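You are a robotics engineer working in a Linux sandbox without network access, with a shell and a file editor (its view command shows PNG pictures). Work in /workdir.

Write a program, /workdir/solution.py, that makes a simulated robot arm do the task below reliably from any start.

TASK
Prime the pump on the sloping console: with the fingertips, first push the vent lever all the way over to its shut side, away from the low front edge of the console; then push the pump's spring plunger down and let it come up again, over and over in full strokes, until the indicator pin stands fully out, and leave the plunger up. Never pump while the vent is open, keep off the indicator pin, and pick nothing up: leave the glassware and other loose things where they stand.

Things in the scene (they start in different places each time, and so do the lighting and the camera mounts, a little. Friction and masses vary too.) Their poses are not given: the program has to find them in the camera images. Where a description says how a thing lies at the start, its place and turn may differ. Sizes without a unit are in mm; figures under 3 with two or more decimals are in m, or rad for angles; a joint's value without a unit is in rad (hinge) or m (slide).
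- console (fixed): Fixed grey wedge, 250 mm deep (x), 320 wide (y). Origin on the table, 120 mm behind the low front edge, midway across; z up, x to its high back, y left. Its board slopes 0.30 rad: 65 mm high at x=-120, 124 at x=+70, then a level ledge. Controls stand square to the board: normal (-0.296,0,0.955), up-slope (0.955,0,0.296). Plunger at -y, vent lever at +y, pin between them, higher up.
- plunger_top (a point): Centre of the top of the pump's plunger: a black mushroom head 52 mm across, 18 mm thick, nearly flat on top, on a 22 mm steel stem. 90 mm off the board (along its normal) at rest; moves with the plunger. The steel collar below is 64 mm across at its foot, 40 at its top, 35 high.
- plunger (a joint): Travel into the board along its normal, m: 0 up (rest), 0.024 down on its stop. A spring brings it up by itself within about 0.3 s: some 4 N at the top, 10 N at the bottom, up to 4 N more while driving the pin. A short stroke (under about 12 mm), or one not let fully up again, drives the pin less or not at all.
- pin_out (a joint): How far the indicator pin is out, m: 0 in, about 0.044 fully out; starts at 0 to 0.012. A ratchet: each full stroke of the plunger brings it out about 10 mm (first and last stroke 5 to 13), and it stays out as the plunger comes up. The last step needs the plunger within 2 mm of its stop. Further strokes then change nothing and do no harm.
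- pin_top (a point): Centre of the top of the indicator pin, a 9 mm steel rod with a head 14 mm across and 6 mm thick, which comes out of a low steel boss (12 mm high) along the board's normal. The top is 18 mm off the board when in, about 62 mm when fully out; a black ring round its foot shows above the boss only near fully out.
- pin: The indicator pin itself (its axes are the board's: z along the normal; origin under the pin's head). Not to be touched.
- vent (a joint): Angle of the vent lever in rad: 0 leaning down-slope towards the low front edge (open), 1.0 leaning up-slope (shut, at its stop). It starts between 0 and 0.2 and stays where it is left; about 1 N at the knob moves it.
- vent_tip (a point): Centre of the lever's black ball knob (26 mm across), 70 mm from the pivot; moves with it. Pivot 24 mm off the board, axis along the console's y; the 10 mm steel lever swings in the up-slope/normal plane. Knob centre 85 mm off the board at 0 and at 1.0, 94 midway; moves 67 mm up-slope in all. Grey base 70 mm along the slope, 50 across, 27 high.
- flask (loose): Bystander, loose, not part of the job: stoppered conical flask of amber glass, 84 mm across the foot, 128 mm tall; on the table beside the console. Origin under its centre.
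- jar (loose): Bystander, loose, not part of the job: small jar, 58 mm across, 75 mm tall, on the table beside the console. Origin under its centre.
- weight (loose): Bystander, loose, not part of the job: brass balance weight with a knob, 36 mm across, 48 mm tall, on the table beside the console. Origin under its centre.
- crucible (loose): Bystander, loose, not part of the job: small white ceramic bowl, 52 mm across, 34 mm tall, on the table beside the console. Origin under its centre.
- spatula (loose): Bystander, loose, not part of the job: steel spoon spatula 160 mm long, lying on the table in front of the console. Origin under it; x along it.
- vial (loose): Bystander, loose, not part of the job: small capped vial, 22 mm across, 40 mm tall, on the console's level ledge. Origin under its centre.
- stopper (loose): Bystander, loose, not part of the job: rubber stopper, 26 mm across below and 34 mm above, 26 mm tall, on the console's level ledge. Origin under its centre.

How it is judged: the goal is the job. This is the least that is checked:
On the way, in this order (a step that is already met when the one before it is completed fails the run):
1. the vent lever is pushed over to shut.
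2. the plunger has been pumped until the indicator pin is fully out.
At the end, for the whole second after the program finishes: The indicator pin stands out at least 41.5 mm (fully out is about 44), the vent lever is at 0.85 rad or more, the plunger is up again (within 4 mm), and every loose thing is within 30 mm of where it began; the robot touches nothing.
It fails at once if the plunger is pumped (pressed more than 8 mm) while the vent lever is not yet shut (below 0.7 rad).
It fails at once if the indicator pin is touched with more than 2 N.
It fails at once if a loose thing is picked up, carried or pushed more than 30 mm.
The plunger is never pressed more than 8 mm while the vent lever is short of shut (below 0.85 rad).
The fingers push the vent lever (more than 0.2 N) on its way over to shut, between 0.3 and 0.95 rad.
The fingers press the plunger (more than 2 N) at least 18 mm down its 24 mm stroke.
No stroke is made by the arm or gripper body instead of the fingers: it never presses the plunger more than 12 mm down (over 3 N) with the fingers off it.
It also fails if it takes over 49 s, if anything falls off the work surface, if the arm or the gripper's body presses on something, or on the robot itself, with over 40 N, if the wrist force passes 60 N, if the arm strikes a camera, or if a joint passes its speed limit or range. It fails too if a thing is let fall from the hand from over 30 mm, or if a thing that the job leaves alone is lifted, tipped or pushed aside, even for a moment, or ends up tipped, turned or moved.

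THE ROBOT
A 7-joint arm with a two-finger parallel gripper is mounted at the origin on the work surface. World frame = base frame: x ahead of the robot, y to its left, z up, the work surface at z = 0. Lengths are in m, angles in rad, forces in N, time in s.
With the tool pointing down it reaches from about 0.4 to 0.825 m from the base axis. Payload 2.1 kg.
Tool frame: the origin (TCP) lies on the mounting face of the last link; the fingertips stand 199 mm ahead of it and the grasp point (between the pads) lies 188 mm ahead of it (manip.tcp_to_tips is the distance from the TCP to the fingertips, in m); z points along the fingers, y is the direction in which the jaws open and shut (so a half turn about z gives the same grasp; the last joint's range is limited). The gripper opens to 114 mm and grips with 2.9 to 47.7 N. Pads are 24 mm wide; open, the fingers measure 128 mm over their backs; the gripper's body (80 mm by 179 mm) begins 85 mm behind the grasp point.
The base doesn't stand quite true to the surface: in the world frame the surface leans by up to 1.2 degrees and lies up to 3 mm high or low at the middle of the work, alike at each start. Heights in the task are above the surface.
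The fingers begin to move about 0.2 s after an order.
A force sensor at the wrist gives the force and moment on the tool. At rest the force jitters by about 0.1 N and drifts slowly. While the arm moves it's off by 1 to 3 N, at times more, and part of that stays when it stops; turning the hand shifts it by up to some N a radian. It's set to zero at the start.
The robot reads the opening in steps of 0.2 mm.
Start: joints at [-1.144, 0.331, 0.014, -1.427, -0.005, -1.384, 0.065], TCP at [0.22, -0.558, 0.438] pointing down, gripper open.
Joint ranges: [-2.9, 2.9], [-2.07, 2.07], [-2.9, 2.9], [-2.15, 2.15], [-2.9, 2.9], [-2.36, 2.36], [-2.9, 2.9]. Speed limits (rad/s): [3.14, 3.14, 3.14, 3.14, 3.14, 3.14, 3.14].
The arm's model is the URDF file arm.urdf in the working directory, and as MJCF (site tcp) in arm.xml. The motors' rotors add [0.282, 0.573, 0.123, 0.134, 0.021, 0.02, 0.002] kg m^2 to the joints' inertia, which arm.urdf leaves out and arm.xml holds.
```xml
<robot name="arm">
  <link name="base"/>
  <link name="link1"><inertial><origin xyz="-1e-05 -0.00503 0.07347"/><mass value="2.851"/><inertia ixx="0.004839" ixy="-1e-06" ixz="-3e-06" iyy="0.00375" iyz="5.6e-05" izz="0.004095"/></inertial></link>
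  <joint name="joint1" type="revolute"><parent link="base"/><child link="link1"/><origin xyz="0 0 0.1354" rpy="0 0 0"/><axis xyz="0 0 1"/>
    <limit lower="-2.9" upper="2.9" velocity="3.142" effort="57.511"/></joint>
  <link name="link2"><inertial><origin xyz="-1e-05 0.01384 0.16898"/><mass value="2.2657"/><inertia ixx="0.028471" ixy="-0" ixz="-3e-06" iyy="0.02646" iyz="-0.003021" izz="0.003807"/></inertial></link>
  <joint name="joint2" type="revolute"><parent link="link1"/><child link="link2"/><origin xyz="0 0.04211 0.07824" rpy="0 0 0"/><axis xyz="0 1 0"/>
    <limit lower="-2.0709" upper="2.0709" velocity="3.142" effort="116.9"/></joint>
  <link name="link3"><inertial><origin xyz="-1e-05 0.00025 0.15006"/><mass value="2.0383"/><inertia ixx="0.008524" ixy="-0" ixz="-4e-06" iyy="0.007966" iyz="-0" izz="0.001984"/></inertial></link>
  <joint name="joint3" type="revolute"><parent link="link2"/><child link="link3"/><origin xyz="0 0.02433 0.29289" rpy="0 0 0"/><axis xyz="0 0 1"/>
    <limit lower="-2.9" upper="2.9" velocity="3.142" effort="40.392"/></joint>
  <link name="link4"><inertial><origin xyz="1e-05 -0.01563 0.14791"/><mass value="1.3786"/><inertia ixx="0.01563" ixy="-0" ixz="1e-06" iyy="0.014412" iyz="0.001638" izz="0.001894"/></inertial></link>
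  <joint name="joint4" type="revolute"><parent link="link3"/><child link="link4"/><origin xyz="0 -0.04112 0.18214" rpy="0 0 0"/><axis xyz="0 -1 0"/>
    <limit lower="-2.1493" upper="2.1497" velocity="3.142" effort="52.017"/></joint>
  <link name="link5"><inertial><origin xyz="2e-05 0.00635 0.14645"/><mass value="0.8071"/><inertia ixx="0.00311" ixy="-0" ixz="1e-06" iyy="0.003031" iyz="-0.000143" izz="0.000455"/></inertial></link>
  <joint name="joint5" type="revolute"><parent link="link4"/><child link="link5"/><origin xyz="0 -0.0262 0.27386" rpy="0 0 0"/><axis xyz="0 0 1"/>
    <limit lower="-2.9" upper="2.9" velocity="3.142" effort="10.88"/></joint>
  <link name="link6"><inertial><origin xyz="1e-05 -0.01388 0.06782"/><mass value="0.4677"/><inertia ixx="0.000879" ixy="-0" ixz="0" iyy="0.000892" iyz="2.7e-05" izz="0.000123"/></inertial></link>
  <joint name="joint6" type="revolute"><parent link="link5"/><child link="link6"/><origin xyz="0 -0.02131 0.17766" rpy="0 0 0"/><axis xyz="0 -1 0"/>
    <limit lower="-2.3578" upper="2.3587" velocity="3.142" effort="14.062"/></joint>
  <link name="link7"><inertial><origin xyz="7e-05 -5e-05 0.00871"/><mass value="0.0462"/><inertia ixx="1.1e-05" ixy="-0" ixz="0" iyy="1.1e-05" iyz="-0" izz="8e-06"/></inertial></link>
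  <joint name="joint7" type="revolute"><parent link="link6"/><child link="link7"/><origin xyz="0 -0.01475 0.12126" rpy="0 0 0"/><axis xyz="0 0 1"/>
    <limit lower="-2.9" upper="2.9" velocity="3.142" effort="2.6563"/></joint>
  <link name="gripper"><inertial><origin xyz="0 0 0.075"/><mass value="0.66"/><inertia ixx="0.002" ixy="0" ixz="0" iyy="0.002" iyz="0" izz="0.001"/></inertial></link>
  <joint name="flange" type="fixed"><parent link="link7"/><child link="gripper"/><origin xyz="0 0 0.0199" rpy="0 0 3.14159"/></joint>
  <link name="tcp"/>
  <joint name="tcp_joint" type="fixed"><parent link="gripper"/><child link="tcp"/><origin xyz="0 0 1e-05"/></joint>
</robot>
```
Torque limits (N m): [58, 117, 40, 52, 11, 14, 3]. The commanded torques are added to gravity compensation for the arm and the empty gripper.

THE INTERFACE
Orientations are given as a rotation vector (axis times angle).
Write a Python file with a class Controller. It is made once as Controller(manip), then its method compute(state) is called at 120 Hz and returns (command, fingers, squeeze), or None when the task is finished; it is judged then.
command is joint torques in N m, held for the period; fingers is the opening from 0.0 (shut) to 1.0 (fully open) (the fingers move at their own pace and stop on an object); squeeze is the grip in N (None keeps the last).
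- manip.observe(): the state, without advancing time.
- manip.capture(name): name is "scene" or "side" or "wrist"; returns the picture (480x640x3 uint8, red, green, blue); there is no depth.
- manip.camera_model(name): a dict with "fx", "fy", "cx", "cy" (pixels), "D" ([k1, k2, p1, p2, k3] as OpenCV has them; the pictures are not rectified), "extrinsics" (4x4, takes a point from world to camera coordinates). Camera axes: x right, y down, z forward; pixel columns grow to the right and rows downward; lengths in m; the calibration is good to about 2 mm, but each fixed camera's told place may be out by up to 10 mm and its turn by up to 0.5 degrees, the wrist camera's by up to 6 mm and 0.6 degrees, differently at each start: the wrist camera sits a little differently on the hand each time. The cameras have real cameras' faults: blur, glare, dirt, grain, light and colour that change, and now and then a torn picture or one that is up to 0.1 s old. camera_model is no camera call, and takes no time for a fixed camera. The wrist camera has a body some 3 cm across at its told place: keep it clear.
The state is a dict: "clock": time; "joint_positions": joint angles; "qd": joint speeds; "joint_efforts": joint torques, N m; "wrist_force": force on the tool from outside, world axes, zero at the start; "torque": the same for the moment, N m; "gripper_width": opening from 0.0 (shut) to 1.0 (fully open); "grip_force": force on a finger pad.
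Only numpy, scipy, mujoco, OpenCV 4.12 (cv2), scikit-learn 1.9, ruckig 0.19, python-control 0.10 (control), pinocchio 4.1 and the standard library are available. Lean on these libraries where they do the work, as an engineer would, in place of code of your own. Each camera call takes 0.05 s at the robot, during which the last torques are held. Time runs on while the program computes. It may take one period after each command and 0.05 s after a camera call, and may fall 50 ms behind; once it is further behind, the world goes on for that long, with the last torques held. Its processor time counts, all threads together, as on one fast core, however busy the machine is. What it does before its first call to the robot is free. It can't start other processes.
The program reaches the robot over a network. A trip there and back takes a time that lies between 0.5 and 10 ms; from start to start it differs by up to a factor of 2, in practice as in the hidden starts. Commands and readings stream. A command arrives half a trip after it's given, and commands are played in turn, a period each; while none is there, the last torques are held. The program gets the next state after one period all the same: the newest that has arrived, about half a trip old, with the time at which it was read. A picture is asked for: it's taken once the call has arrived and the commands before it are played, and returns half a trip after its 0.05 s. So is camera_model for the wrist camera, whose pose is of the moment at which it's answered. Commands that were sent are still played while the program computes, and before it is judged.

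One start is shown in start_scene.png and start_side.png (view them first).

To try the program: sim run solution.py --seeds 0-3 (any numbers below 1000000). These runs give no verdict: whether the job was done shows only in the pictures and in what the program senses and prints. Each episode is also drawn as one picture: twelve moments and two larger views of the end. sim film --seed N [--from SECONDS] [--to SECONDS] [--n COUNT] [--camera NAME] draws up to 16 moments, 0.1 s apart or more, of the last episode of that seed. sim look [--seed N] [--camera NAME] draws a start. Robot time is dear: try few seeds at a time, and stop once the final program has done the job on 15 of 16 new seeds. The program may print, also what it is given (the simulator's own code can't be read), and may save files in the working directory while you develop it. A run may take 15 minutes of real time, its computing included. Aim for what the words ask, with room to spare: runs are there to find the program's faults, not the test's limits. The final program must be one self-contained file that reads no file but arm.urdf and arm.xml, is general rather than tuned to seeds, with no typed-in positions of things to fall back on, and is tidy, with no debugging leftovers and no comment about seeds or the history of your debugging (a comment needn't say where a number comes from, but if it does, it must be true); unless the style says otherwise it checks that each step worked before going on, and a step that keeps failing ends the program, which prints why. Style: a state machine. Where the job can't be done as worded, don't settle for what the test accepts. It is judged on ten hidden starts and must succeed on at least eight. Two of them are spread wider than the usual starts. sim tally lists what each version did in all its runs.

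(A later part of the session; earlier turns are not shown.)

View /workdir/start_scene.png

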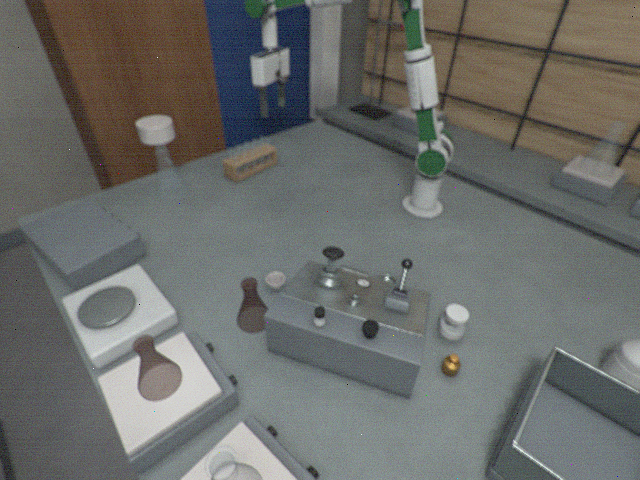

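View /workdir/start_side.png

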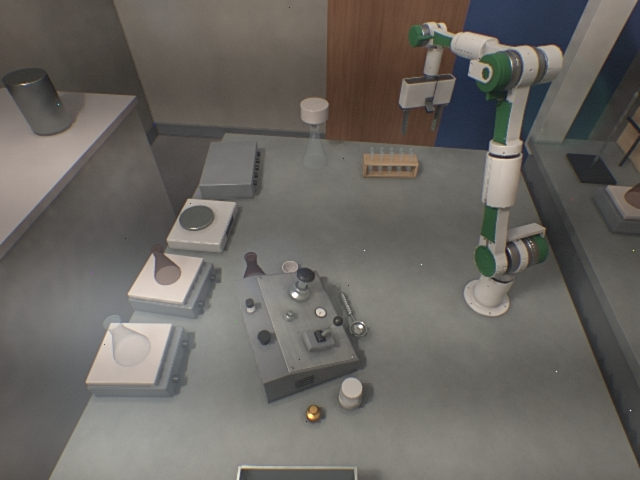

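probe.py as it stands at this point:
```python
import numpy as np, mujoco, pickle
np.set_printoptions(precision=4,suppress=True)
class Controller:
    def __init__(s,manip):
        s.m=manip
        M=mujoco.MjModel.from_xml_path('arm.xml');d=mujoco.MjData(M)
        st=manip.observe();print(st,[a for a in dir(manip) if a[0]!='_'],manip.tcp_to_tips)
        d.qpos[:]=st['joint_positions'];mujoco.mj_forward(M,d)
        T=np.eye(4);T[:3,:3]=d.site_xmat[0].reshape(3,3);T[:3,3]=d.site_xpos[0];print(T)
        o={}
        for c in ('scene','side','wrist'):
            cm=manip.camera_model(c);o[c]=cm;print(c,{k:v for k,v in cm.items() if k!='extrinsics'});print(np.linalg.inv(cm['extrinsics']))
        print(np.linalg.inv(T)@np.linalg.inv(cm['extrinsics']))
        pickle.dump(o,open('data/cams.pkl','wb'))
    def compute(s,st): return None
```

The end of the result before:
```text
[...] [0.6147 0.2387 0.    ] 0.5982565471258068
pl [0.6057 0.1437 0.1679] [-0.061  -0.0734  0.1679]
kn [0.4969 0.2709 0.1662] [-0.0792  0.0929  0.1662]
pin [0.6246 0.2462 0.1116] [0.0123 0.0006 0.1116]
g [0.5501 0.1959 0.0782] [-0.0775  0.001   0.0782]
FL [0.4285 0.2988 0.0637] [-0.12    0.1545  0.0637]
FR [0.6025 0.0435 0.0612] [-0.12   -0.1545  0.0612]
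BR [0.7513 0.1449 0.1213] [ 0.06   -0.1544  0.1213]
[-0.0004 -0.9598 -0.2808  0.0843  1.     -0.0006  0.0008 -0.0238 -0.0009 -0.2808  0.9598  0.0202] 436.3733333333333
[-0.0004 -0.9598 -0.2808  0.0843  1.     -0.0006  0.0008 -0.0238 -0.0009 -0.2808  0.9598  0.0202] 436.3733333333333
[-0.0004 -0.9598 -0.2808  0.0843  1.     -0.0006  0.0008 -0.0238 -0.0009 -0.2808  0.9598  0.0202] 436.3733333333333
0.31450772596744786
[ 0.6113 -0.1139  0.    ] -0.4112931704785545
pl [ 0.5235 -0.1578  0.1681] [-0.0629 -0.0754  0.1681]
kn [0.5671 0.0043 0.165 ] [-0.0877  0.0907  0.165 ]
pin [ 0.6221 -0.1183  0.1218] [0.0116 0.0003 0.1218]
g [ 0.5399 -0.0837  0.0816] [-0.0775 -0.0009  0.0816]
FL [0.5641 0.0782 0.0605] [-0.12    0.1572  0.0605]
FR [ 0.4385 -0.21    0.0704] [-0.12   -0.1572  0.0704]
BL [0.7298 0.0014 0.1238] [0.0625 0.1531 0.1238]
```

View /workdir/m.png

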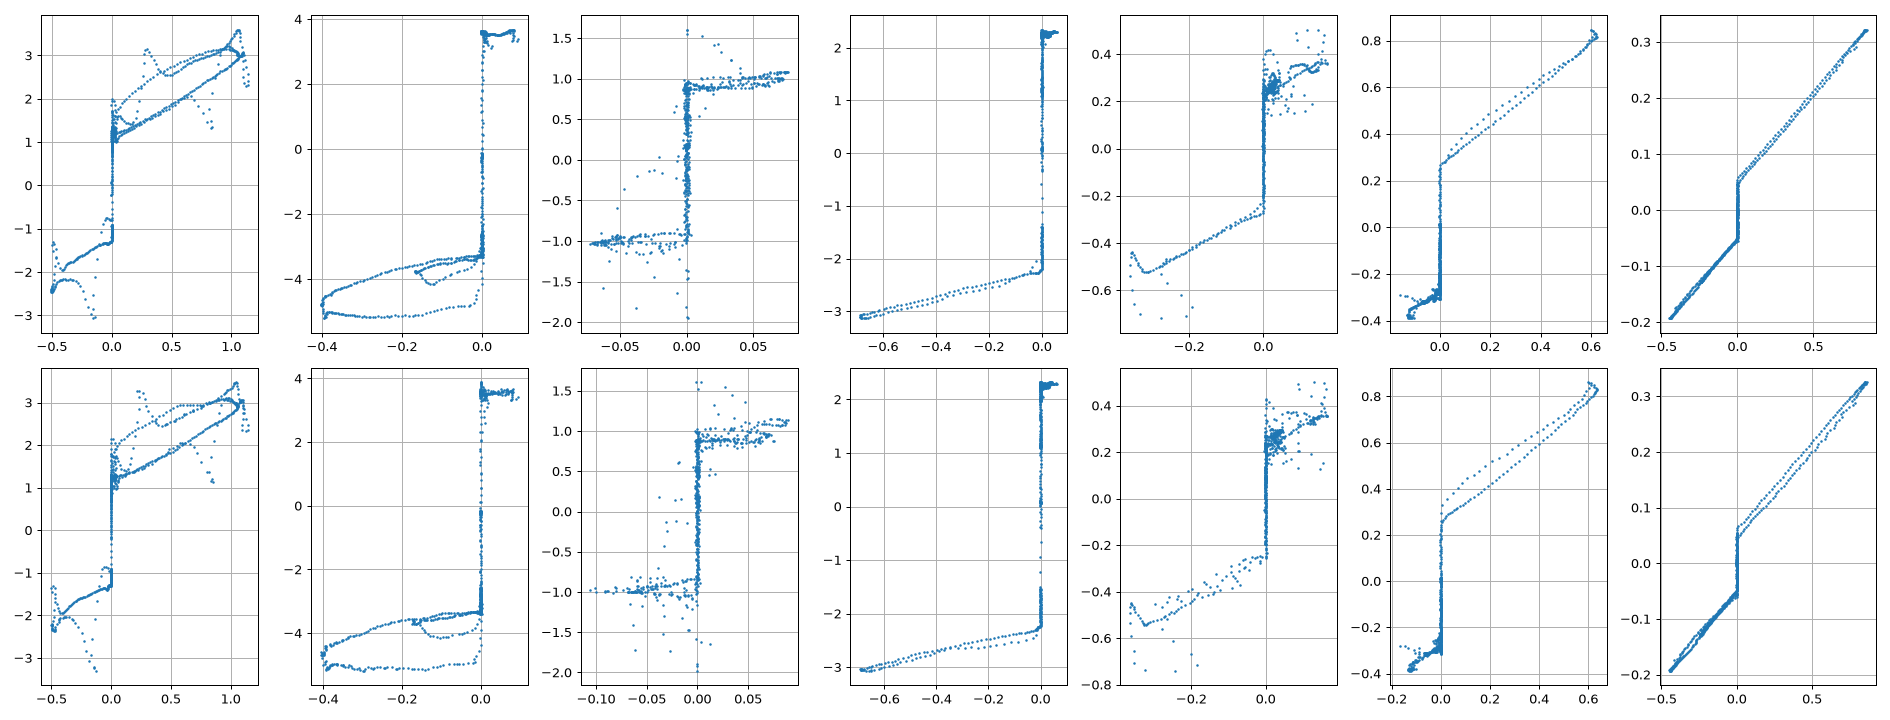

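```bash
cd /workdir; cat > solution.py <<'E'
"""Prime the pump: shut the vent lever, then pump the plunger until the indicator pin is out.

The console is found with the wrist camera. The controls are worked with the fingertips under
position control, guarded by the wrist force. The job is the state machine in Controller.
"""
from dataclasses import dataclass, field

import cv2
import mujoco
import numpy as np
import ruckig
from scipy.optimize import least_squares
from scipy.spatial.transform import Rotation

cv2.setNumThreads(1)

DT = 1 / 120
JAW_SPAN = 0.114

# The console's build, in its board frame: x up the slope, y left, z along the normal,
# origin on the board above the console's origin.
SLOPE = 0.30
BOARD_HEIGHT = 0.102
PLUNGER_TOP = np.array([-0.035, -0.075, 0.090])
STROKE = 0.024
PIVOT = np.array([-0.028, 0.090, 0.024])
LEVER_LENGTH = 0.070
KNOB_RADIUS = 0.013
PIN_FOOT = np.array([0.020, 0.0, 0.0])
GAUGE = np.array([-0.076, 0.0, 0.004])
# Round landmarks, all darker than what lies around them, as ellipsoids: their half-axes.
LANDMARKS = {"head": (0.026, 0.026, 0.009), "knob": (KNOB_RADIUS,) * 3,
             "gauge": (0.016, 0.016, 0.002)}


class StepFailed(Exception):
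    """A step went wrong in a way that trying again would not mend."""


def pose_of(rotation, position):
    pose = np.eye(4)
    pose[:3, :3], pose[:3, 3] = rotation, position
    return pose


def apply(pose, points):
    return points @ pose[:3, :3].T + pose[:3, 3]


def turn(vector):
    return cv2.Rodrigues(np.asarray(vector, float))[0]


def hand_rotation(heading, tilt):
    """Fingers down, camera on the side of `heading`, fingertips swung that way by `tilt`."""
    return turn([0, 0, heading]) @ turn([0, -tilt, 0]) @ np.diag([1.0, -1.0, -1.0])


def knob_centre(angle):
    return PIVOT + LEVER_LENGTH * np.array([np.sin(angle - 0.5), 0.0, np.cos(angle - 0.5)])


# --------------------------------------------------------------------------------- vision

class View:
    """An undistorted wrist picture and the fingertip pose at which it was taken."""

    def __init__(self, picture, intrinsics, hand):
        self.K, self.hand = intrinsics, hand
        self.log = np.log(cv2.GaussianBlur(picture.astype(np.float32), (0, 0), 1.0) + 12)
        self.edges = edge_directions(self.log)

    def camera(self, mount):
        return self.hand @ mount

    def project(self, mount, points):
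        camera = self.camera(mount)
        rays = (points - camera[:3, 3]) @ camera[:3, :3] @ self.K.T
        return rays[..., :2] / rays[..., 2:]


def edge_directions(image):
    """The gradient, scaled so that every clear edge has a length near 1."""
    gx, gy = (cv2.Sobel(image, cv2.CV_32F, *order, scale=1 / 8) for order in ((1, 0), (0, 1)))
    length = cv2.magnitude(gx, gy) + 0.02
    return cv2.merge([gx / length, gy / length])


@dataclass
class Estimate:
    """What is known of the console, and of where the camera sits on the hand."""
    told_mount: np.ndarray
    # Board origin (3), heading, lean (2), vent angle, mount shift (3), mount turn (3).
    values: np.ndarray = field(default_factory=lambda: np.zeros(13))

    @property
    def heading(self):
        return self.values[3]

    @property
    def vent(self):
        return self.values[6]

    @property
    def board(self):
        lean = turn([*self.values[4:6], 0])
        return pose_of(lean @ turn([0, 0, self.heading]) @ turn([0, -SLOPE, 0]), self.values[:3])

    @property
    def mount(self):
        return self.told_mount @ pose_of(turn(self.values[10:]), self.values[7:10])

    def centres(self):
        """The landmarks' centres in the board frame."""
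        return {"head": PLUNGER_TOP - [0, 0, LANDMARKS["head"][2]],
                "knob": knob_centre(self.vent), "gauge": GAUGE}


def search_console(views, mount):
    """Search the whole work area, at every heading, for the console's landmarks."""
    cell, corner, size = 0.002, np.array([0.25, -0.55]), (320, 560)
    level = Estimate(mount)
    level.values[[2, 6]] = BOARD_HEIGHT, 0.1
    offsets = {name: apply(level.board, c) for name, c in level.centres().items()}
    maps = {}
    for name, offset in offsets.items():
        radius = LANDMARKS[name][0] / cell
        grid = np.mgrid[-16:17, -16:17][::-1].astype(np.float32)
        distance = np.hypot(*grid)
        ring = np.exp(-0.5 * ((distance - radius) / 0.7) ** 2)
        kernels = grid / np.maximum(distance, 1) * ring / ring.sum()
        cells = np.float32([[0, 0], [size[0], 0], size, [0, size[1]]])
        plane = np.c_[corner + cells * cell, np.full(4, offset[2])]
        total = 0
        for view in views:
            warp = cv2.getPerspectiveTransform(np.float32(view.project(mount, plane)), cells)
            edges = edge_directions(cv2.warpPerspective(view.log, warp, size, borderValue=4.5))
            score = sum(cv2.filter2D(e, -1, k) for e, k in zip(cv2.split(edges), kernels))
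            total = total + cv2.dilate(np.maximum(score, 0) ** 2, np.ones((3, 3)))
        maps[name] = cv2.dilate(total, np.ones((7, 7) if name == "knob" else (3, 3)))
    peaks = (maps["head"] == cv2.dilate(maps["head"], np.ones((9, 9)))) & (maps["head"] > 0.1)
    heads = np.argwhere(peaks)[:, ::-1]
    if not len(heads):
        return None
    best = (0.0, None)
    for heading in np.arange(-np.pi, np.pi, 0.025):
        spin = turn([0, 0, heading])[:2]
        origins = heads - spin @ offsets["head"] / cell
        score = 1.0
        for name, offset in offsets.items():
            at = np.clip(np.rint(origins + spin @ offset / cell), 0, np.subtract(size, 1))
            score = score * (maps[name][tuple(at.astype(int).T[::-1])] + 0.15)
        if score.max() > best[0]:
            best = (score.max(), [*(corner + cell * origins[score.argmax()]), heading])
    level.values[[0, 1, 3]] = best[1]
    return level


def outline(view, estimate, centre, half_axes):
    """Pixels on the outline of an ellipsoid in the board frame, and their outward normals."""
    board, mount = estimate.board, estimate.mount
    eye = (apply(np.linalg.inv(board), view.camera(mount)[:3, 3]) - centre) / half_axes
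    across = np.linalg.svd(eye[None])[2][1:]
    angles = np.linspace(0, 2 * np.pi, 48, endpoint=False)
    rim = np.c_[np.cos(angles), np.sin(angles)] @ across * half_axes + centre
    pixels = view.project(mount, apply(board, rim))
    normals = (np.roll(pixels, 1, 0) - np.roll(pixels, -1, 0))[:, ::-1] * [1, -1]
    normals *= np.sign(np.sum(normals * (pixels - pixels.mean(0))))
    return pixels, normals / np.linalg.norm(normals, axis=1, keepdims=True)


def edge_support(view, pixels, normals):
    """How well the picture brightens along the normals at the pixels (sets x points x 2)."""
    edges = cv2.remap(view.edges, pixels.astype(np.float32), None, cv2.INTER_LINEAR)
    return np.sum(edges * normals, axis=-1)


def sight(view, estimate, name, reach):
    """The pixel of a landmark within `reach` pixels of where it is expected, or None."""
    centre = estimate.centres()[name]
    pixels, normals = outline(view, estimate, centre, LANDMARKS[name])
    shifts = np.mgrid[-reach:reach + 1, -reach:reach + 1].reshape(2, -1).T
    score = edge_support(view, pixels + shifts[:, None], normals).mean(axis=1)
    if score.max() < 0.4:
        return None
    near = np.abs(shifts - shifts[score.argmax()]).max(axis=1) <= 3
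    shift = np.average(shifts, 0, near * np.maximum(score - 0.9 * score.max(), 0))
    return view.project(estimate.mount, apply(estimate.board, centre)) + shift


def refine_console(views, estimate):
    """Fit the console's pose, the vent angle and the camera's mount to all views together.

    Returns the estimate and, for each landmark, the number of views that agree with it.
    """
    usual = np.array([0, 0, BOARD_HEIGHT, 0, 0, 0, 0.1, 0, 0, 0, 0, 0, 0])
    spread = np.array([np.inf, np.inf, 0.004, np.inf, 0.012, 0.012, 0.15] + [0.003] * 3 + [0.006] * 3)

    def errors(values):
        trial = Estimate(estimate.told_mount, values)
        board, mount, centres = trial.board, trial.mount, trial.centres()
        return np.array([view.project(mount, apply(board, centres[name])) - pixel
                         for view, name, pixel in seen])

    for reach in (16, 8):
        seen = [(view, name, sight(view, estimate, name, reach))
                for view in views for name in LANDMARKS]
        seen = [s for s in seen if s[2] is not None]
        if not seen:
            return estimate, dict.fromkeys(LANDMARKS, 0)
        fit = least_squares(lambda v: np.r_[errors(v).ravel(), (v - usual) / spread],
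                            estimate.values, loss="soft_l1", x_scale=np.minimum(spread, 0.01),
                            ftol=1e-3, max_nfev=15)
        estimate = Estimate(estimate.told_mount, fit.x)
    agree = [name for (_, name, _), e in zip(seen, errors(fit.x)) if np.hypot(*e) < 3]
    return estimate, {name: agree.count(name) for name in LANDMARKS}
E
cat > t.py <<'E'
import pickle,numpy as np,glob,cv2,mujoco,time
from solution import *
np.set_printoptions(precision=4,suppress=True,linewidth=170)
M=mujoco.MjModel.from_xml_path('arm.xml');d=mujoco.MjData(M)
rows=[]
for k,f in enumerate(sorted(glob.glob('data/ex_*'))):
    p,l=pickle.load(open(f,'rb'));V=[];ims=[]
    for c,im,cm,st in p[2:]:
        d.qpos[:]=st['joint_positions'];mujoco.mj_forward(M,d)
        T=pose_of(d.site_xmat[0].reshape(3,3),d.site_xpos[0])
        mount=np.linalg.inv(T)@np.linalg.inv(cm['extrinsics'])
        K=np.array([[cm['fx'],0,cm['cx']],[0,cm['fy'],cm['cy']],[0,0,1]])
        u=cv2.undistort(im,K,np.array(cm['D']));ims.append(u[...,::-1].copy())
        V.append(View(cv2.cvtColor(u,cv2.COLOR_RGB2GRAY),K,T))
    t=time.process_time();e=search_console(V[:2],mount);print(e.values,time.process_time()-t)
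    t=time.process_time();e,n=refine_console(V,e);print(e.values,n,time.process_time()-t)
    for v,im in zip(V,ims):
        for nm,c in e.centres().items():
            px,no=outline(v,e,c,LANDMARKS[nm]);print(nm,[round(edge_support(v,(px+no*k)[None],no).mean(),2) for k in range(-4,5)])
            for q in px[::2]:cv2.circle(im,tuple(np.rint(q).astype(int)),0,(0,0,255))
    rows.append(np.hstack(ims))
cv2.imwrite('m.png',np.vstack(rows))
E
python t.py | sed 's/np.float64//g'
```

View /workdir/m.png

```text
[0.6129 0.234  0.102  0.5584 0.     0.     0.1    0.     0.     0.     0.     0.     0.    ] 0.382039845
[ 0.6123  0.2364  0.1001  0.5933 -0.0099 -0.0083  0.1582  0.0001 -0.0009 -0.0011  0.0005  0.0001  0.0019] {'head': 3, 'knob': 2, 'gauge': 2} 0.07708592199999997
head [(0.09), (0.53), (0.78), (0.84), (0.83), (0.76), (0.55), (0.33), (0.15)]
knob [(0.0), (0.07), (0.15), (0.17), (0.17), (0.13), (0.04), (-0.02), (-0.05)]
gauge [(-0.42), (-0.54), (-0.34), (0.4), (0.74), (0.76), (0.68), (0.51), (0.29)]
head [(-0.13), (0.63), (0.86), (0.89), (0.88), (0.83), (0.65), (0.36), (0.12)]
knob [(0.46), (0.74), (0.83), (0.86), (0.84), (0.77), (0.6), (0.32), (0.1)]
gauge [(-0.58), (-0.79), (-0.86), (-0.79), (-0.13), (0.63), (0.77), (0.69), (0.56)]
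head [(0.4), (0.8), (0.88), (0.9), (0.89), (0.85), (0.77), (0.62), (0.45)]
knob [(0.27), (0.46), (0.6), (0.65), (0.61), (0.5), (0.31), (0.11), (-0.02)]
gauge [(-0.66), (-0.75), (-0.64), (0.05), (0.7), (0.83), (0.8), (0.71), (0.55)]
[ 0.605  -0.1168  0.102  -0.4666  0.      0.      0.1     0.      0.      0.      0.      0.      0.    ] 0.3955654129999999
[ 0.6096 -0.1175  0.1028 -0.437  -0.0056 -0.0017 -0.0207 -0.0002 -0.0015  0.0003  0.0047  0.0083  0.0012] {'head': 3, 'knob': 3, 'gauge': 1} 0.07116933600000008
head [(-0.04), (0.63), (0.87), (0.9), (0.89), (0.82), (0.68), (0.45), (0.18)]
knob [(0.54), (0.81), (0.9), (0.87), (0.78), (0.55), (0.26), (0.05), (-0.02)]
gauge [(-0.52), (-0.74), (-0.77), (-0.38), (0.33), (0.77), (0.73), (0.56), (0.35)]
head [(-0.08), (0.12), (0.29), (0.43), (0.46), (0.44), (0.38), (0.26), (0.11)]
knob [(0.51), (0.86), (0.91), (0.91), (0.89), (0.81), (0.64), (0.36), (0.11)]
gauge [(-0.62), (-0.81), (-0.88), (-0.86), (-0.45), (0.6), (0.81), (0.76), (0.65)]
head [(0.1), (0.49), (0.71), (0.82), (0.8), (0.73), (0.59), (0.38), (0.16)]
knob [(0.72), (0.85), (0.89), (0.89), (0.87), (0.8), (0.65), (0.4), (0.15)]
gauge [(-0.68), (-0.82), (-0.85), (-0.59), (-0.12), (0.39), (0.78), (0.76), (0.66)]
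```

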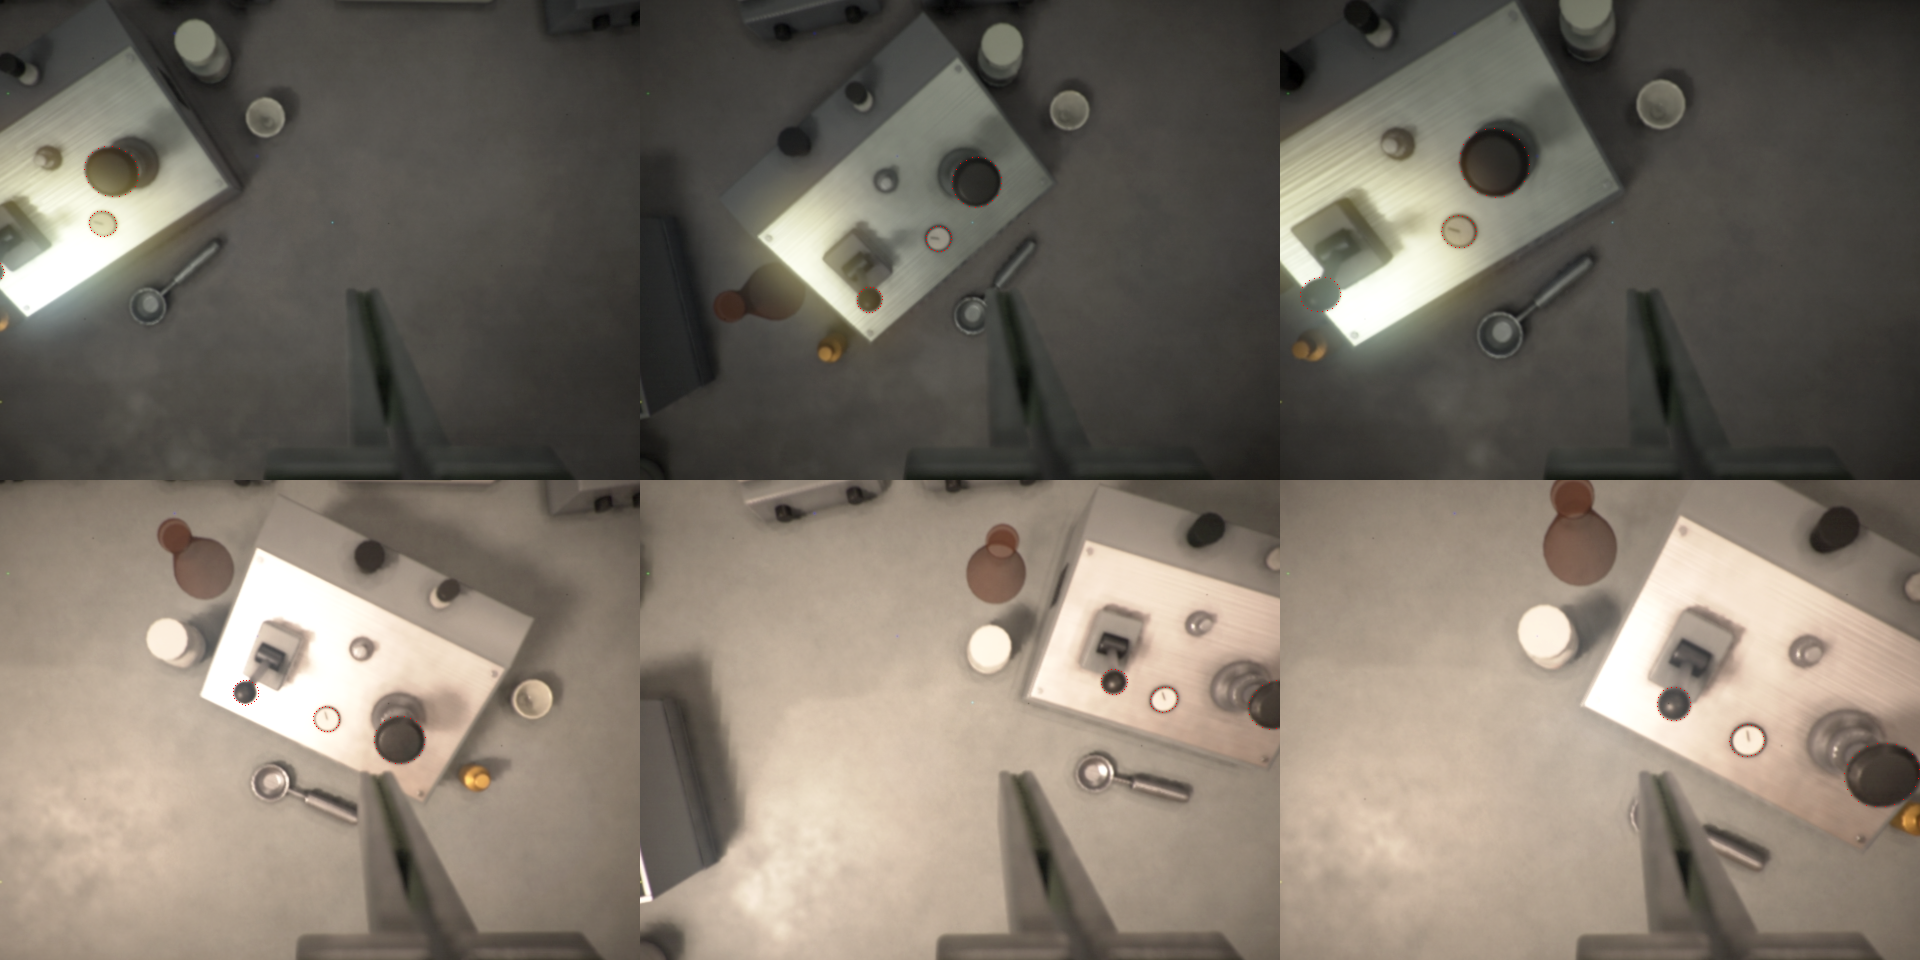

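```bash
cd /workdir; sed -i 's/"gauge": (0.016, 0.016, 0.002)/"gauge": (0.018, 0.018, 0.002)/' solution.py; cat >> solution.py <<'E'


# ------------------------------------------------------------------------------------ arm

class Arm:
    """Joint servo and motions. Poses are those of the point between the fingertips.

    The motions are generators, advanced once per control period.
    """
    DRY_FRICTION = np.array([1.25, 3.35, 0.9, 2.25, 0.25, 0.27, 0.05])
    VISCOUS_FRICTION = np.array([1.7, 2.5, 1.5, 1.25, 0.8, 0.87, 0.32])
    TORQUE_LIMITS = np.array([57, 116, 40, 52, 10.8, 14, 2.6])
    EXTRA_STIFFNESS = np.array([0, 0, 20, 20, 20, 20, 5.0])
    BANDWIDTH = 15.0
    RANGE_MARGIN = 0.08

    def __init__(self, tips):
        self.model = mujoco.MjModel.from_xml_path("arm.xml")
        self.model.opt.gravity[:] = 0
        self.model.site_pos[0, 2] += tips
        self.model.site_sameframe[0] = 0
        self.data = mujoco.MjData(self.model)
        self.state = self.q = None
        self.speed, self.acceleration, self.bias = np.zeros((3, 7))
        self.force, self.force_zero = np.zeros((2, 3))
        self.bearing = None
        self.resting = False

    def kinematics(self, q):
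        self.data.qpos[:] = q
        mujoco.mj_kinematics(self.model, self.data)
        mujoco.mj_comPos(self.model, self.data)
        jacobian = np.zeros((6, 7))
        mujoco.mj_jacSite(self.model, self.data, jacobian[:3], jacobian[3:], 0)
        return pose_of(self.data.site_xmat[0].reshape(3, 3), self.data.site_xpos[0]), jacobian

    def solve(self, pose):
        """Joint angles for a pose with the third joint kept still, or None if out of reach."""
        q = self.q.copy()
        for _ in range(40):
            now, jacobian = self.kinematics(q)
            error = np.r_[pose[:3, 3] - now[:3, 3],
                          Rotation.from_matrix(pose[:3, :3] @ now[:3, :3].T).as_rotvec()]
            if np.abs(error).max() < 1e-7:
                inside = np.abs(q) < self.model.jnt_range[:, 1] - self.RANGE_MARGIN
                return q if inside.all() else None
            jacobian[:, 2] = 0
            step = jacobian.T @ np.linalg.solve(jacobian @ jacobian.T + 1e-6 * np.eye(6), error)
            q += step / max(1, np.abs(step).max() / 0.3)
        return None

    @property
    def pose(self):
        return self.kinematics(self.state["joint_positions"])[0]

    @property
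    def set_pose(self):
        return self.kinematics(self.q)[0]

    @property
    def contact(self):
        """The smoothed force on the hand since it was last zeroed."""
        return self.force - self.force_zero

    def sense(self, state):
        self.state = state
        self.force += 0.4 * (state["wrist_force"] - self.force)
        if self.q is None:
            self.q = np.array(state["joint_positions"])

    def torques(self):
        if self.resting:  # gravity compensation and friction hold the arm
            return np.zeros(7)
        q = self.state["joint_positions"]
        error, lag = self.q - q, self.speed - self.state["qd"]
        jacobian = self.kinematics(q)[1]
        self.data.qvel[:] = self.speed
        mujoco.mj_forward(self.model, self.data)
        self.data.qacc[:] = (self.acceleration + self.BANDWIDTH ** 2 * error
                             + 1.6 * self.BANDWIDTH * lag)
        torque = np.zeros(7)
        mujoco.mj_rne(self.model, self.data, 1, torque)
        torque += self.model.dof_armature * self.data.qacc + self.EXTRA_STIFFNESS * error
        torque += self.VISCOUS_FRICTION * self.speed
        torque += 0.9 * self.DRY_FRICTION * np.tanh((self.speed + 10 * error) / 0.02)
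        if self.bearing is not None:  # carry most of the load along this direction
            torque -= jacobian[:3].T @ self.bearing * np.clip(0.8 * self.contact @ self.bearing, 0, 20)
        return np.clip(torque, -self.TORQUE_LIMITS, self.TORQUE_LIMITS)

    def wait(self, seconds):
        self.speed, self.acceleration = np.zeros((2, 7))
        for _ in range(round(seconds / DT)):
            yield

    def zero_force(self):
        readings = []
        for _ in self.wait(0.15):
            yield
            readings.append(self.state["wrist_force"])
        self.force_zero = np.mean(readings[len(readings) // 2:], axis=0)

    @staticmethod
    def profile(start, goal, speed, acceleration):
        """Position, speed and acceleration in each period of a smooth move from rest to rest."""
        count = len(start)
        request, plan = ruckig.InputParameter(count), ruckig.Trajectory(count)
        request.current_position, request.target_position = list(start), list(goal)
        request.max_velocity, request.max_acceleration, request.max_jerk = (
            list(np.broadcast_to(limit, count)) for limit in (speed, acceleration, 8 * acceleration))
        request.synchronization = ruckig.Synchronization.Phase
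        ruckig.Ruckig(count).calculate(request, plan)
        for time in np.arange(DT, plan.duration + DT, DT):
            yield np.array(plan.at_time(min(time, plan.duration)))

    def reach(self, pose):
        q = self.solve(pose)
        if q is None:
            raise StepFailed(f"the arm cannot reach {pose[:3, 3].round(3)}")
        return q

    def travel(self, pose):
        """Move through free space, straight in the joints."""
        speeds = np.array([1.3, 1.0, 1.0, 1.3, 1.6, 1.6, 2.2])
        for self.q, self.speed, self.acceleration in self.profile(
                self.q, self.reach(pose), speeds, 3 * speeds):
            yield
        yield from self.wait(0)

    def follow(self, path, length, speed, until=lambda: False):
        """Move the fingertips along path(0..length); True if `until` ended the move."""
        pose = self.set_pose
        for (distance,), _, _ in self.profile([0.0], [length], speed, 0.8):
            if until():
                yield from self.wait(0)
                return True
            pose[:3, 3] = path(distance)
            q = self.reach(pose)
            speed = (q - self.q) / DT
            self.q, self.speed, self.acceleration = q, speed, (speed - self.speed) / DT
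            yield
        yield from self.wait(0)
        return until()

    def line(self, goal, speed, until=lambda: False):
        start = self.set_pose[:3, 3]
        length = max(np.linalg.norm(goal - start), 1e-6)
        return (yield from self.follow(lambda d: start + (goal - start) * d / length,
                                       length, speed, until))


# ------------------------------------------------------------------------------------ job

class Controller:
    """Each state is a generator that runs the robot and returns the name of the next state."""
    ATTEMPTS = {"survey": 3, "locate": 3, "shut_vent": 3, "check_vent": 3, "pump": 3,
                "check_pin": 3, "retire": 1}
    TIME_LIMIT = 46.0
    UP = np.array([0.0, 0.0, 1.0])

    def __init__(self, manip):
        self.manip = manip
        self.arm = Arm(manip.tcp_to_tips)
        self.arm.sense(manip.observe())
        camera = manip.camera_model("wrist")
        self.K = np.array([[camera["fx"], 0, camera["cx"]], [0, camera["fy"], camera["cy"]], [0, 0, 1]])
        self.undistortion = cv2.initUndistortRectifyMap(
            self.K, np.array(camera["D"]), None, self.K, (640, 480), cv2.CV_32FC1)
        self.estimate = Estimate(np.linalg.inv(camera["extrinsics"] @ self.arm.pose))
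        self.views = []
        self.gap = 0.0
        self.trouble = ""
        self.machine = self.run()

    def compute(self, state):
        self.arm.sense(state)
        try:
            next(self.machine)
        except StopIteration:
            return None
        return self.arm.torques(), self.gap / JAW_SPAN, 20.0

    def run(self):
        state, entered = "survey", dict.fromkeys(self.ATTEMPTS, 0)
        try:
            while state != "done":
                entered[state] += 1
                if entered[state] > self.ATTEMPTS[state]:
                    raise StepFailed(f"out of attempts; {self.trouble}")
                state = yield from getattr(self, state)()
            print("Done: the vent is shut, the pin is fully out and the plunger is up.")
        except StepFailed as failure:
            print(f"Gave up in state '{state}': {failure}")
            yield from self.arm.wait(0.2)

    def retry(self, state, trouble):
        self.trouble = trouble
        print(f"{self.arm.state['clock']:.1f} s: {trouble}")
        return state

    # Helpers

    def point(self, on_board):
        return apply(self.estimate.board, np.asarray(on_board, float))

    def look(self, pose):
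        """Go to a pose and take a picture, once any stale one would show the same."""
        yield from self.arm.travel(pose)
        yield from self.arm.wait(0.2)
        self.arm.resting = True
        yield from self.arm.wait(0.05)
        picture = cv2.cvtColor(self.manip.capture("wrist"), cv2.COLOR_RGB2GRAY)
        return View(cv2.remap(picture, *self.undistortion, cv2.INTER_LINEAR), self.K, self.arm.pose)

    def aimed(self, target, distance, heading, tilt):
        """The hand pose that shows `target` a little above the middle of the picture."""
        rotation = hand_rotation(heading, tilt)
        in_hand = apply(self.estimate.told_mount, distance * np.array([0, -0.12, 1]))
        return pose_of(rotation, target - rotation @ in_hand)

    def inspection_pose(self):
        """Looks at the pin and the lever from behind, at a slant to the board."""
        return self.aimed(self.point(PIN_FOOT + [-0.01, 0.02, 0.04]), 0.33, self.estimate.heading, -0.2)

    def working_rotation(self, points):
        """The hand as nearly square to the board as the arm's reach allows at these points."""
        for tilt in np.linspace(SLOPE, -0.1, 5):
            rotation = hand_rotation(self.estimate.heading, tilt)
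            if all(self.arm.solve(pose_of(rotation, p)) is not None for p in points):
                return rotation
        raise StepFailed("the control is out of the arm's reach")

    # States

    def survey(self):
        """Photograph the work area from above and search it for the console."""
        self.views = []
        for y in (-0.12, 0.17):
            pose = pose_of(hand_rotation(0, 0.25), [0.51, y, 0.45])
            self.views.append((yield from self.look(pose)))
        found = search_console(self.views, self.estimate.told_mount)
        if found is None:
            return self.retry("survey", "the console was not found")
        self.estimate, _ = refine_console(self.views, found)
        return "locate"

    def locate(self):
        """Measure the console from close by; turning the hand reveals the camera's offset."""
        middle, heading = self.point([-0.045, 0.01, 0.06]), self.estimate.heading
        for pose in (self.aimed(middle, 0.38, heading + 1.4, 0.1),
                     self.aimed(middle, 0.33, heading, 0.2), self.inspection_pose()):
            self.views.append((yield from self.look(pose)))
        self.estimate, agree = refine_console(self.views, self.estimate)
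        if min(agree["head"], agree["knob"]) < 3 or agree["gauge"] < 2:
            return self.retry("survey", f"too few views agree on the console: {agree}")
        return "shut_vent"

    def shut_vent(self):
        """Push the knob along its arc, with the side of the fingertips, up to the stop."""
        arm, start = self.arm, self.estimate.vent
        rotation = self.working_rotation([self.point(knob_centre(0) - [0.05, 0, 0.015])])
        ahead, down = rotation[:, 0], rotation[:, 2]
        offset = 0.012 * down - (KNOB_RADIUS + 0.011) * ahead

        def tips(angle):
            return self.point(knob_centre(angle)) + offset

        def blocked(force):
            return lambda: np.linalg.norm(arm.contact) > force

        self.gap = 0.008
        behind = tips(start) - 0.014 * ahead
        yield from arm.travel(pose_of(rotation, behind - 0.06 * down))
        yield from arm.zero_force()
        yield from arm.line(behind, 0.08, blocked(6))
        yield from arm.zero_force()
        yield from arm.line(tips(start), 0.04, blocked(7))
        yield from arm.follow(lambda d: tips(start + d / LEVER_LENGTH),
                              (0.85 - start) * LEVER_LENGTH, 0.05, blocked(7))
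        yield from arm.follow(lambda d: tips(0.85 + d / LEVER_LENGTH),
                              0.035, 0.02, blocked(6))
        clear = arm.pose[:3, 3] - 0.015 * ahead
        yield from arm.line(clear, 0.08)
        yield from arm.line(clear - 0.06 * down, 0.2)
        return "check_vent"

    def check_vent(self):
        self.gap = 0.0
        view = yield from self.look(self.inspection_pose())
        angles = np.arange(-0.1, 1.2, 0.02)
        scores = [edge_support(view, p[None], n).mean() for p, n in (outline(view, self.estimate, knob_centre(a), LANDMARKS["knob"]) for a in angles)]
        self.estimate.values[6] = angles[np.argmax(scores)]
        print("vent", self.estimate.vent, max(scores))
        if self.estimate.vent < 0.9:
            return self.retry("shut_vent", f"the vent stands at {self.estimate.vent:.2f} rad")
        return "pump"

    def pump(self):
        arm = self.arm
        top, normal = self.point(PLUNGER_TOP), self.estimate.board[:3, 2]
        rotation = self.working_rotation([top - 0.04 * normal])
        yield from arm.travel(pose_of(rotation, top + 0.05 * normal))
        yield from arm.line(top + 0.01 * normal, 0.12)
        for _ in range(7):
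            yield from arm.zero_force()
            arm.bearing = normal
            pressed = lambda: arm.contact @ normal > 20
            yield from arm.line(top - 0.018 * normal, 0.05, pressed)
            yield from arm.line(top - 0.045 * normal, 0.02, pressed)
            yield from arm.wait(0.1)
            print("stop", (arm.pose[:3, 3] - top) @ self.estimate.board[:3, :3], arm.contact)
            yield from arm.line(top + 0.008 * normal, 0.08)
            arm.bearing = None
            yield from arm.wait(0.15)
            if DEV:
                yield from arm.line(top + 0.05 * normal, 0.2)
                yield from self.look(self.inspection_pose())
                yield from arm.travel(pose_of(rotation, top + 0.05 * normal))
                yield from arm.line(top + 0.01 * normal, 0.12)
                if arm.state["clock"] > 42: break
        yield from arm.line(top + 0.05 * normal, 0.2)
        return "check_pin"

    def check_pin(self):
        view = yield from self.look(self.inspection_pose())
        return "done"
DEV = True
E
python - <<'E'
s=open('/workdir/solution.py').read()
s=s.replace('''        speeds = np.array([1.3,''','''        self.resting = False
        speeds = np.array([1.3,''')
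open('/workdir/solution.py','w').write(s)
E
cat > mock.py <<'E'
"""Control-only mock-up: my own model of the console, no vision."""
import sys,numpy as np,mujoco,pickle,collections
import solution as S
S.DEV=False
np.set_printoptions(precision=4,suppress=True,linewidth=170)
def go(x,y,yaw,delay=2,err=(0,0,0),fr=1.):
    e=S.Estimate(np.eye(4));e.values[:4]=x,y,.102,yaw;e.values[6]=.1
    B=e.board;qq=S.Rotation.from_matrix(B[:3,:3]).as_quat()[[3,0,1,2]];f=lambda a:' '.join(map(str,a))
    xml=open('arm.xml').read().replace('<site name="tcp" pos="0 0 1e-05"/>','<site name="tcp" pos="0 0 1e-05"/><geom type="box" size=".011 .009 .04" pos="0 0 .159" mass="0"/>')
    xml=xml.replace('</worldbody>',f'''<body pos="{f(B[:3,3]+err)}" quat="{f(qq)}"><body pos="{f(S.PLUNGER_TOP)}"><joint type="slide" axis="0 0 -1" range="0 .024" stiffness="250" springref="-.016" damping="8" solreflimit=".004 1"/><geom type="cylinder" size=".026 .009" pos="0 0 -.009" mass=".1" solref=".004 1"/></body>
    <body pos="{f(S.PIVOT)}" euler="0 -.5 0"><joint axis="0 1 0" range="0 1" frictionloss=".07" damping=".005" armature=".0005" solreflimit=".004 1"/><geom size=".013" pos="0 0 .07" mass=".03" solref=".004 1"/></body></body></worldbody><option gravity="0 0 0" timestep="{1/1200}" integrator="implicitfast"/>''')
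    M=mujoco.MjModel.from_xml_string(xml);d=mujoco.MjData(M)
    M.dof_frictionloss[:7]=S.Arm.DRY_FRICTION*fr;M.dof_damping[:7]=S.Arm.VISCOUS_FRICTION;M.dof_solimp[:,:2]=.999;M.dof_solref[:,0]=.003
    d.qpos[:7]=[-1.144,.331,.014,-1.427,-.005,-1.384,.065];d.qpos[8]=.1;mujoco.mj_forward(M,d)
    def obs():
        mujoco.mj_rnePostConstraint(M,d)
        return dict(clock=d.time,joint_positions=d.qpos[:7].copy(),qd=d.qvel[:7]+.002*np.random.randn(7),wrist_force=d.cfrc_ext[8,3:]+.1*np.random.randn(3))
    class Man:
        tcp_to_tips=.199
        observe=staticmethod(obs)
        def camera_model(s,n): return pickle.load(open('data/cams.pkl','rb'))[n]
        def capture(s,n): return np.zeros((480,640,3),np.uint8)
    def given(v,est): 
        est.values[:]=e.values;return est,dict(head=5,knob=5,gauge=5)
    S.refine_console=given;S.search_console=lambda v,m:S.Estimate(m)
    class C(S.Controller):
        def check_vent(s):
            yield from s.look(s.inspection_pose());print('vent',d.qpos[8],d.time);return 'pump'
        def check_pin(s):
            yield from s.look(s.inspection_pose());return 'done'
    c=C(Man());Q=collections.deque([np.zeros(7)]*delay);L=[];low=1
    while True:
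        o=c.compute(obs())
        if o is None:break
        Q.append(o[0]);d.qfrc_applied[:7]=Q.popleft();mujoco.mj_step(M,d,10)
        L.append(np.r_[d.time,(c.arm.set_pose-c.arm.pose)[:3,3]*1e3,d.qpos[7]*1e3,d.qpos[8]*20,np.linalg.norm(c.arm.contact),c.arm.pose[2,3]])
    L=np.array(L);print('T',d.time,'Fmax',L[:,6].max());return L
if __name__=='__main__':
    import matplotlib;matplotlib.use('Agg');import matplotlib.pyplot as plt
    fig,ax=plt.subplots(3,figsize=(20,12))
    for a,k in zip(ax,[(.62,0,.3,2),(.50,0,0,1),(.70,.28,-.6,2,(0,0,0),.7)]):
        L=go(*k);a.plot(L[:,0],L[:,1:7]);a.plot(L[:,0],L[:,7]*50,'k');a.grid()
    plt.tight_layout();plt.savefig('m.png',dpi=90)
E
python mock.py
```

View /workdir/m.png

```text
vent 1.0000255432010272 15.024999999994455
stop [ 0.0003 -0.0013 -0.0246] [-6.7936 -1.723  21.1673]
stop [ 0.0004 -0.0012 -0.0245] [-6.2278 -1.8115 20.195 ]
stop [ 0.0004 -0.0012 -0.0245] [-6.2976 -1.7667 20.4005]
stop [ 0.0004 -0.0012 -0.0246] [-6.3871 -1.8867 21.106 ]
stop [ 0.0003 -0.0011 -0.0246] [-6.3923 -1.989  20.9955]
stop [ 0.0003 -0.0011 -0.0246] [-6.3263 -1.8434 20.7711]
stop [ 0.0004 -0.0012 -0.0246] [-6.4399 -1.8233 20.6071]
Done: the vent is shut, the pin is fully out and the plunger is up.
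T 35.383333333309274 Fmax 22.38170502929118
vent 1.0000338665073303 14.224999999995182
stop [ 0.0008 -0.0014 -0.0225] [-7.1157  0.0658 21.3188]
stop [ 0.0008 -0.0012 -0.0225] [-6.8322  0.0641 20.5736]
stop [ 0.0008 -0.0011 -0.0225] [-6.9144  0.0707 21.1938]
stop [ 0.0009 -0.001  -0.0225] [-6.9949  0.0824 21.2754]
stop [ 0.0008 -0.001  -0.0225] [-7.0188  0.0275 21.482 ]
stop [ 0.0009 -0.001  -0.0225] [-7.051   0.1219 21.4552]
stop [ 0.0008 -0.001  -0.0225] [-6.7282  0.0144 20.801 ]
Done: the vent is shut, the pin is fully out and the plunger is up.
T 33.083333333311366 Fmax 22.97022238558288
vent 1.0000315369069976 13.999999999995387
stop [-0.0004  0.0004 -0.0245] [-6.3485  3.5905 21.9378]
stop [-0.0003  0.0004 -0.0245] [-5.9637  3.3818 21.0751]
stop [-0.0003  0.0004 -0.0245] [-5.907   3.4444 21.0026]
stop [-0.0003  0.0004 -0.0244] [-5.7352  3.4034 20.7578]
stop [-0.0003  0.0004 -0.0244] [-5.6894  3.4043 20.8934]
stop [-0.0003  0.0004 -0.0245] [-5.8686  3.3039 21.142 ]
stop [-0.0003  0.0004 -0.0244] [-5.7951  3.343  20.5786]
Done: the vent is shut, the pin is fully out and the plunger is up.
T 34.20833333331034 Fmax 23.15327055914968
```

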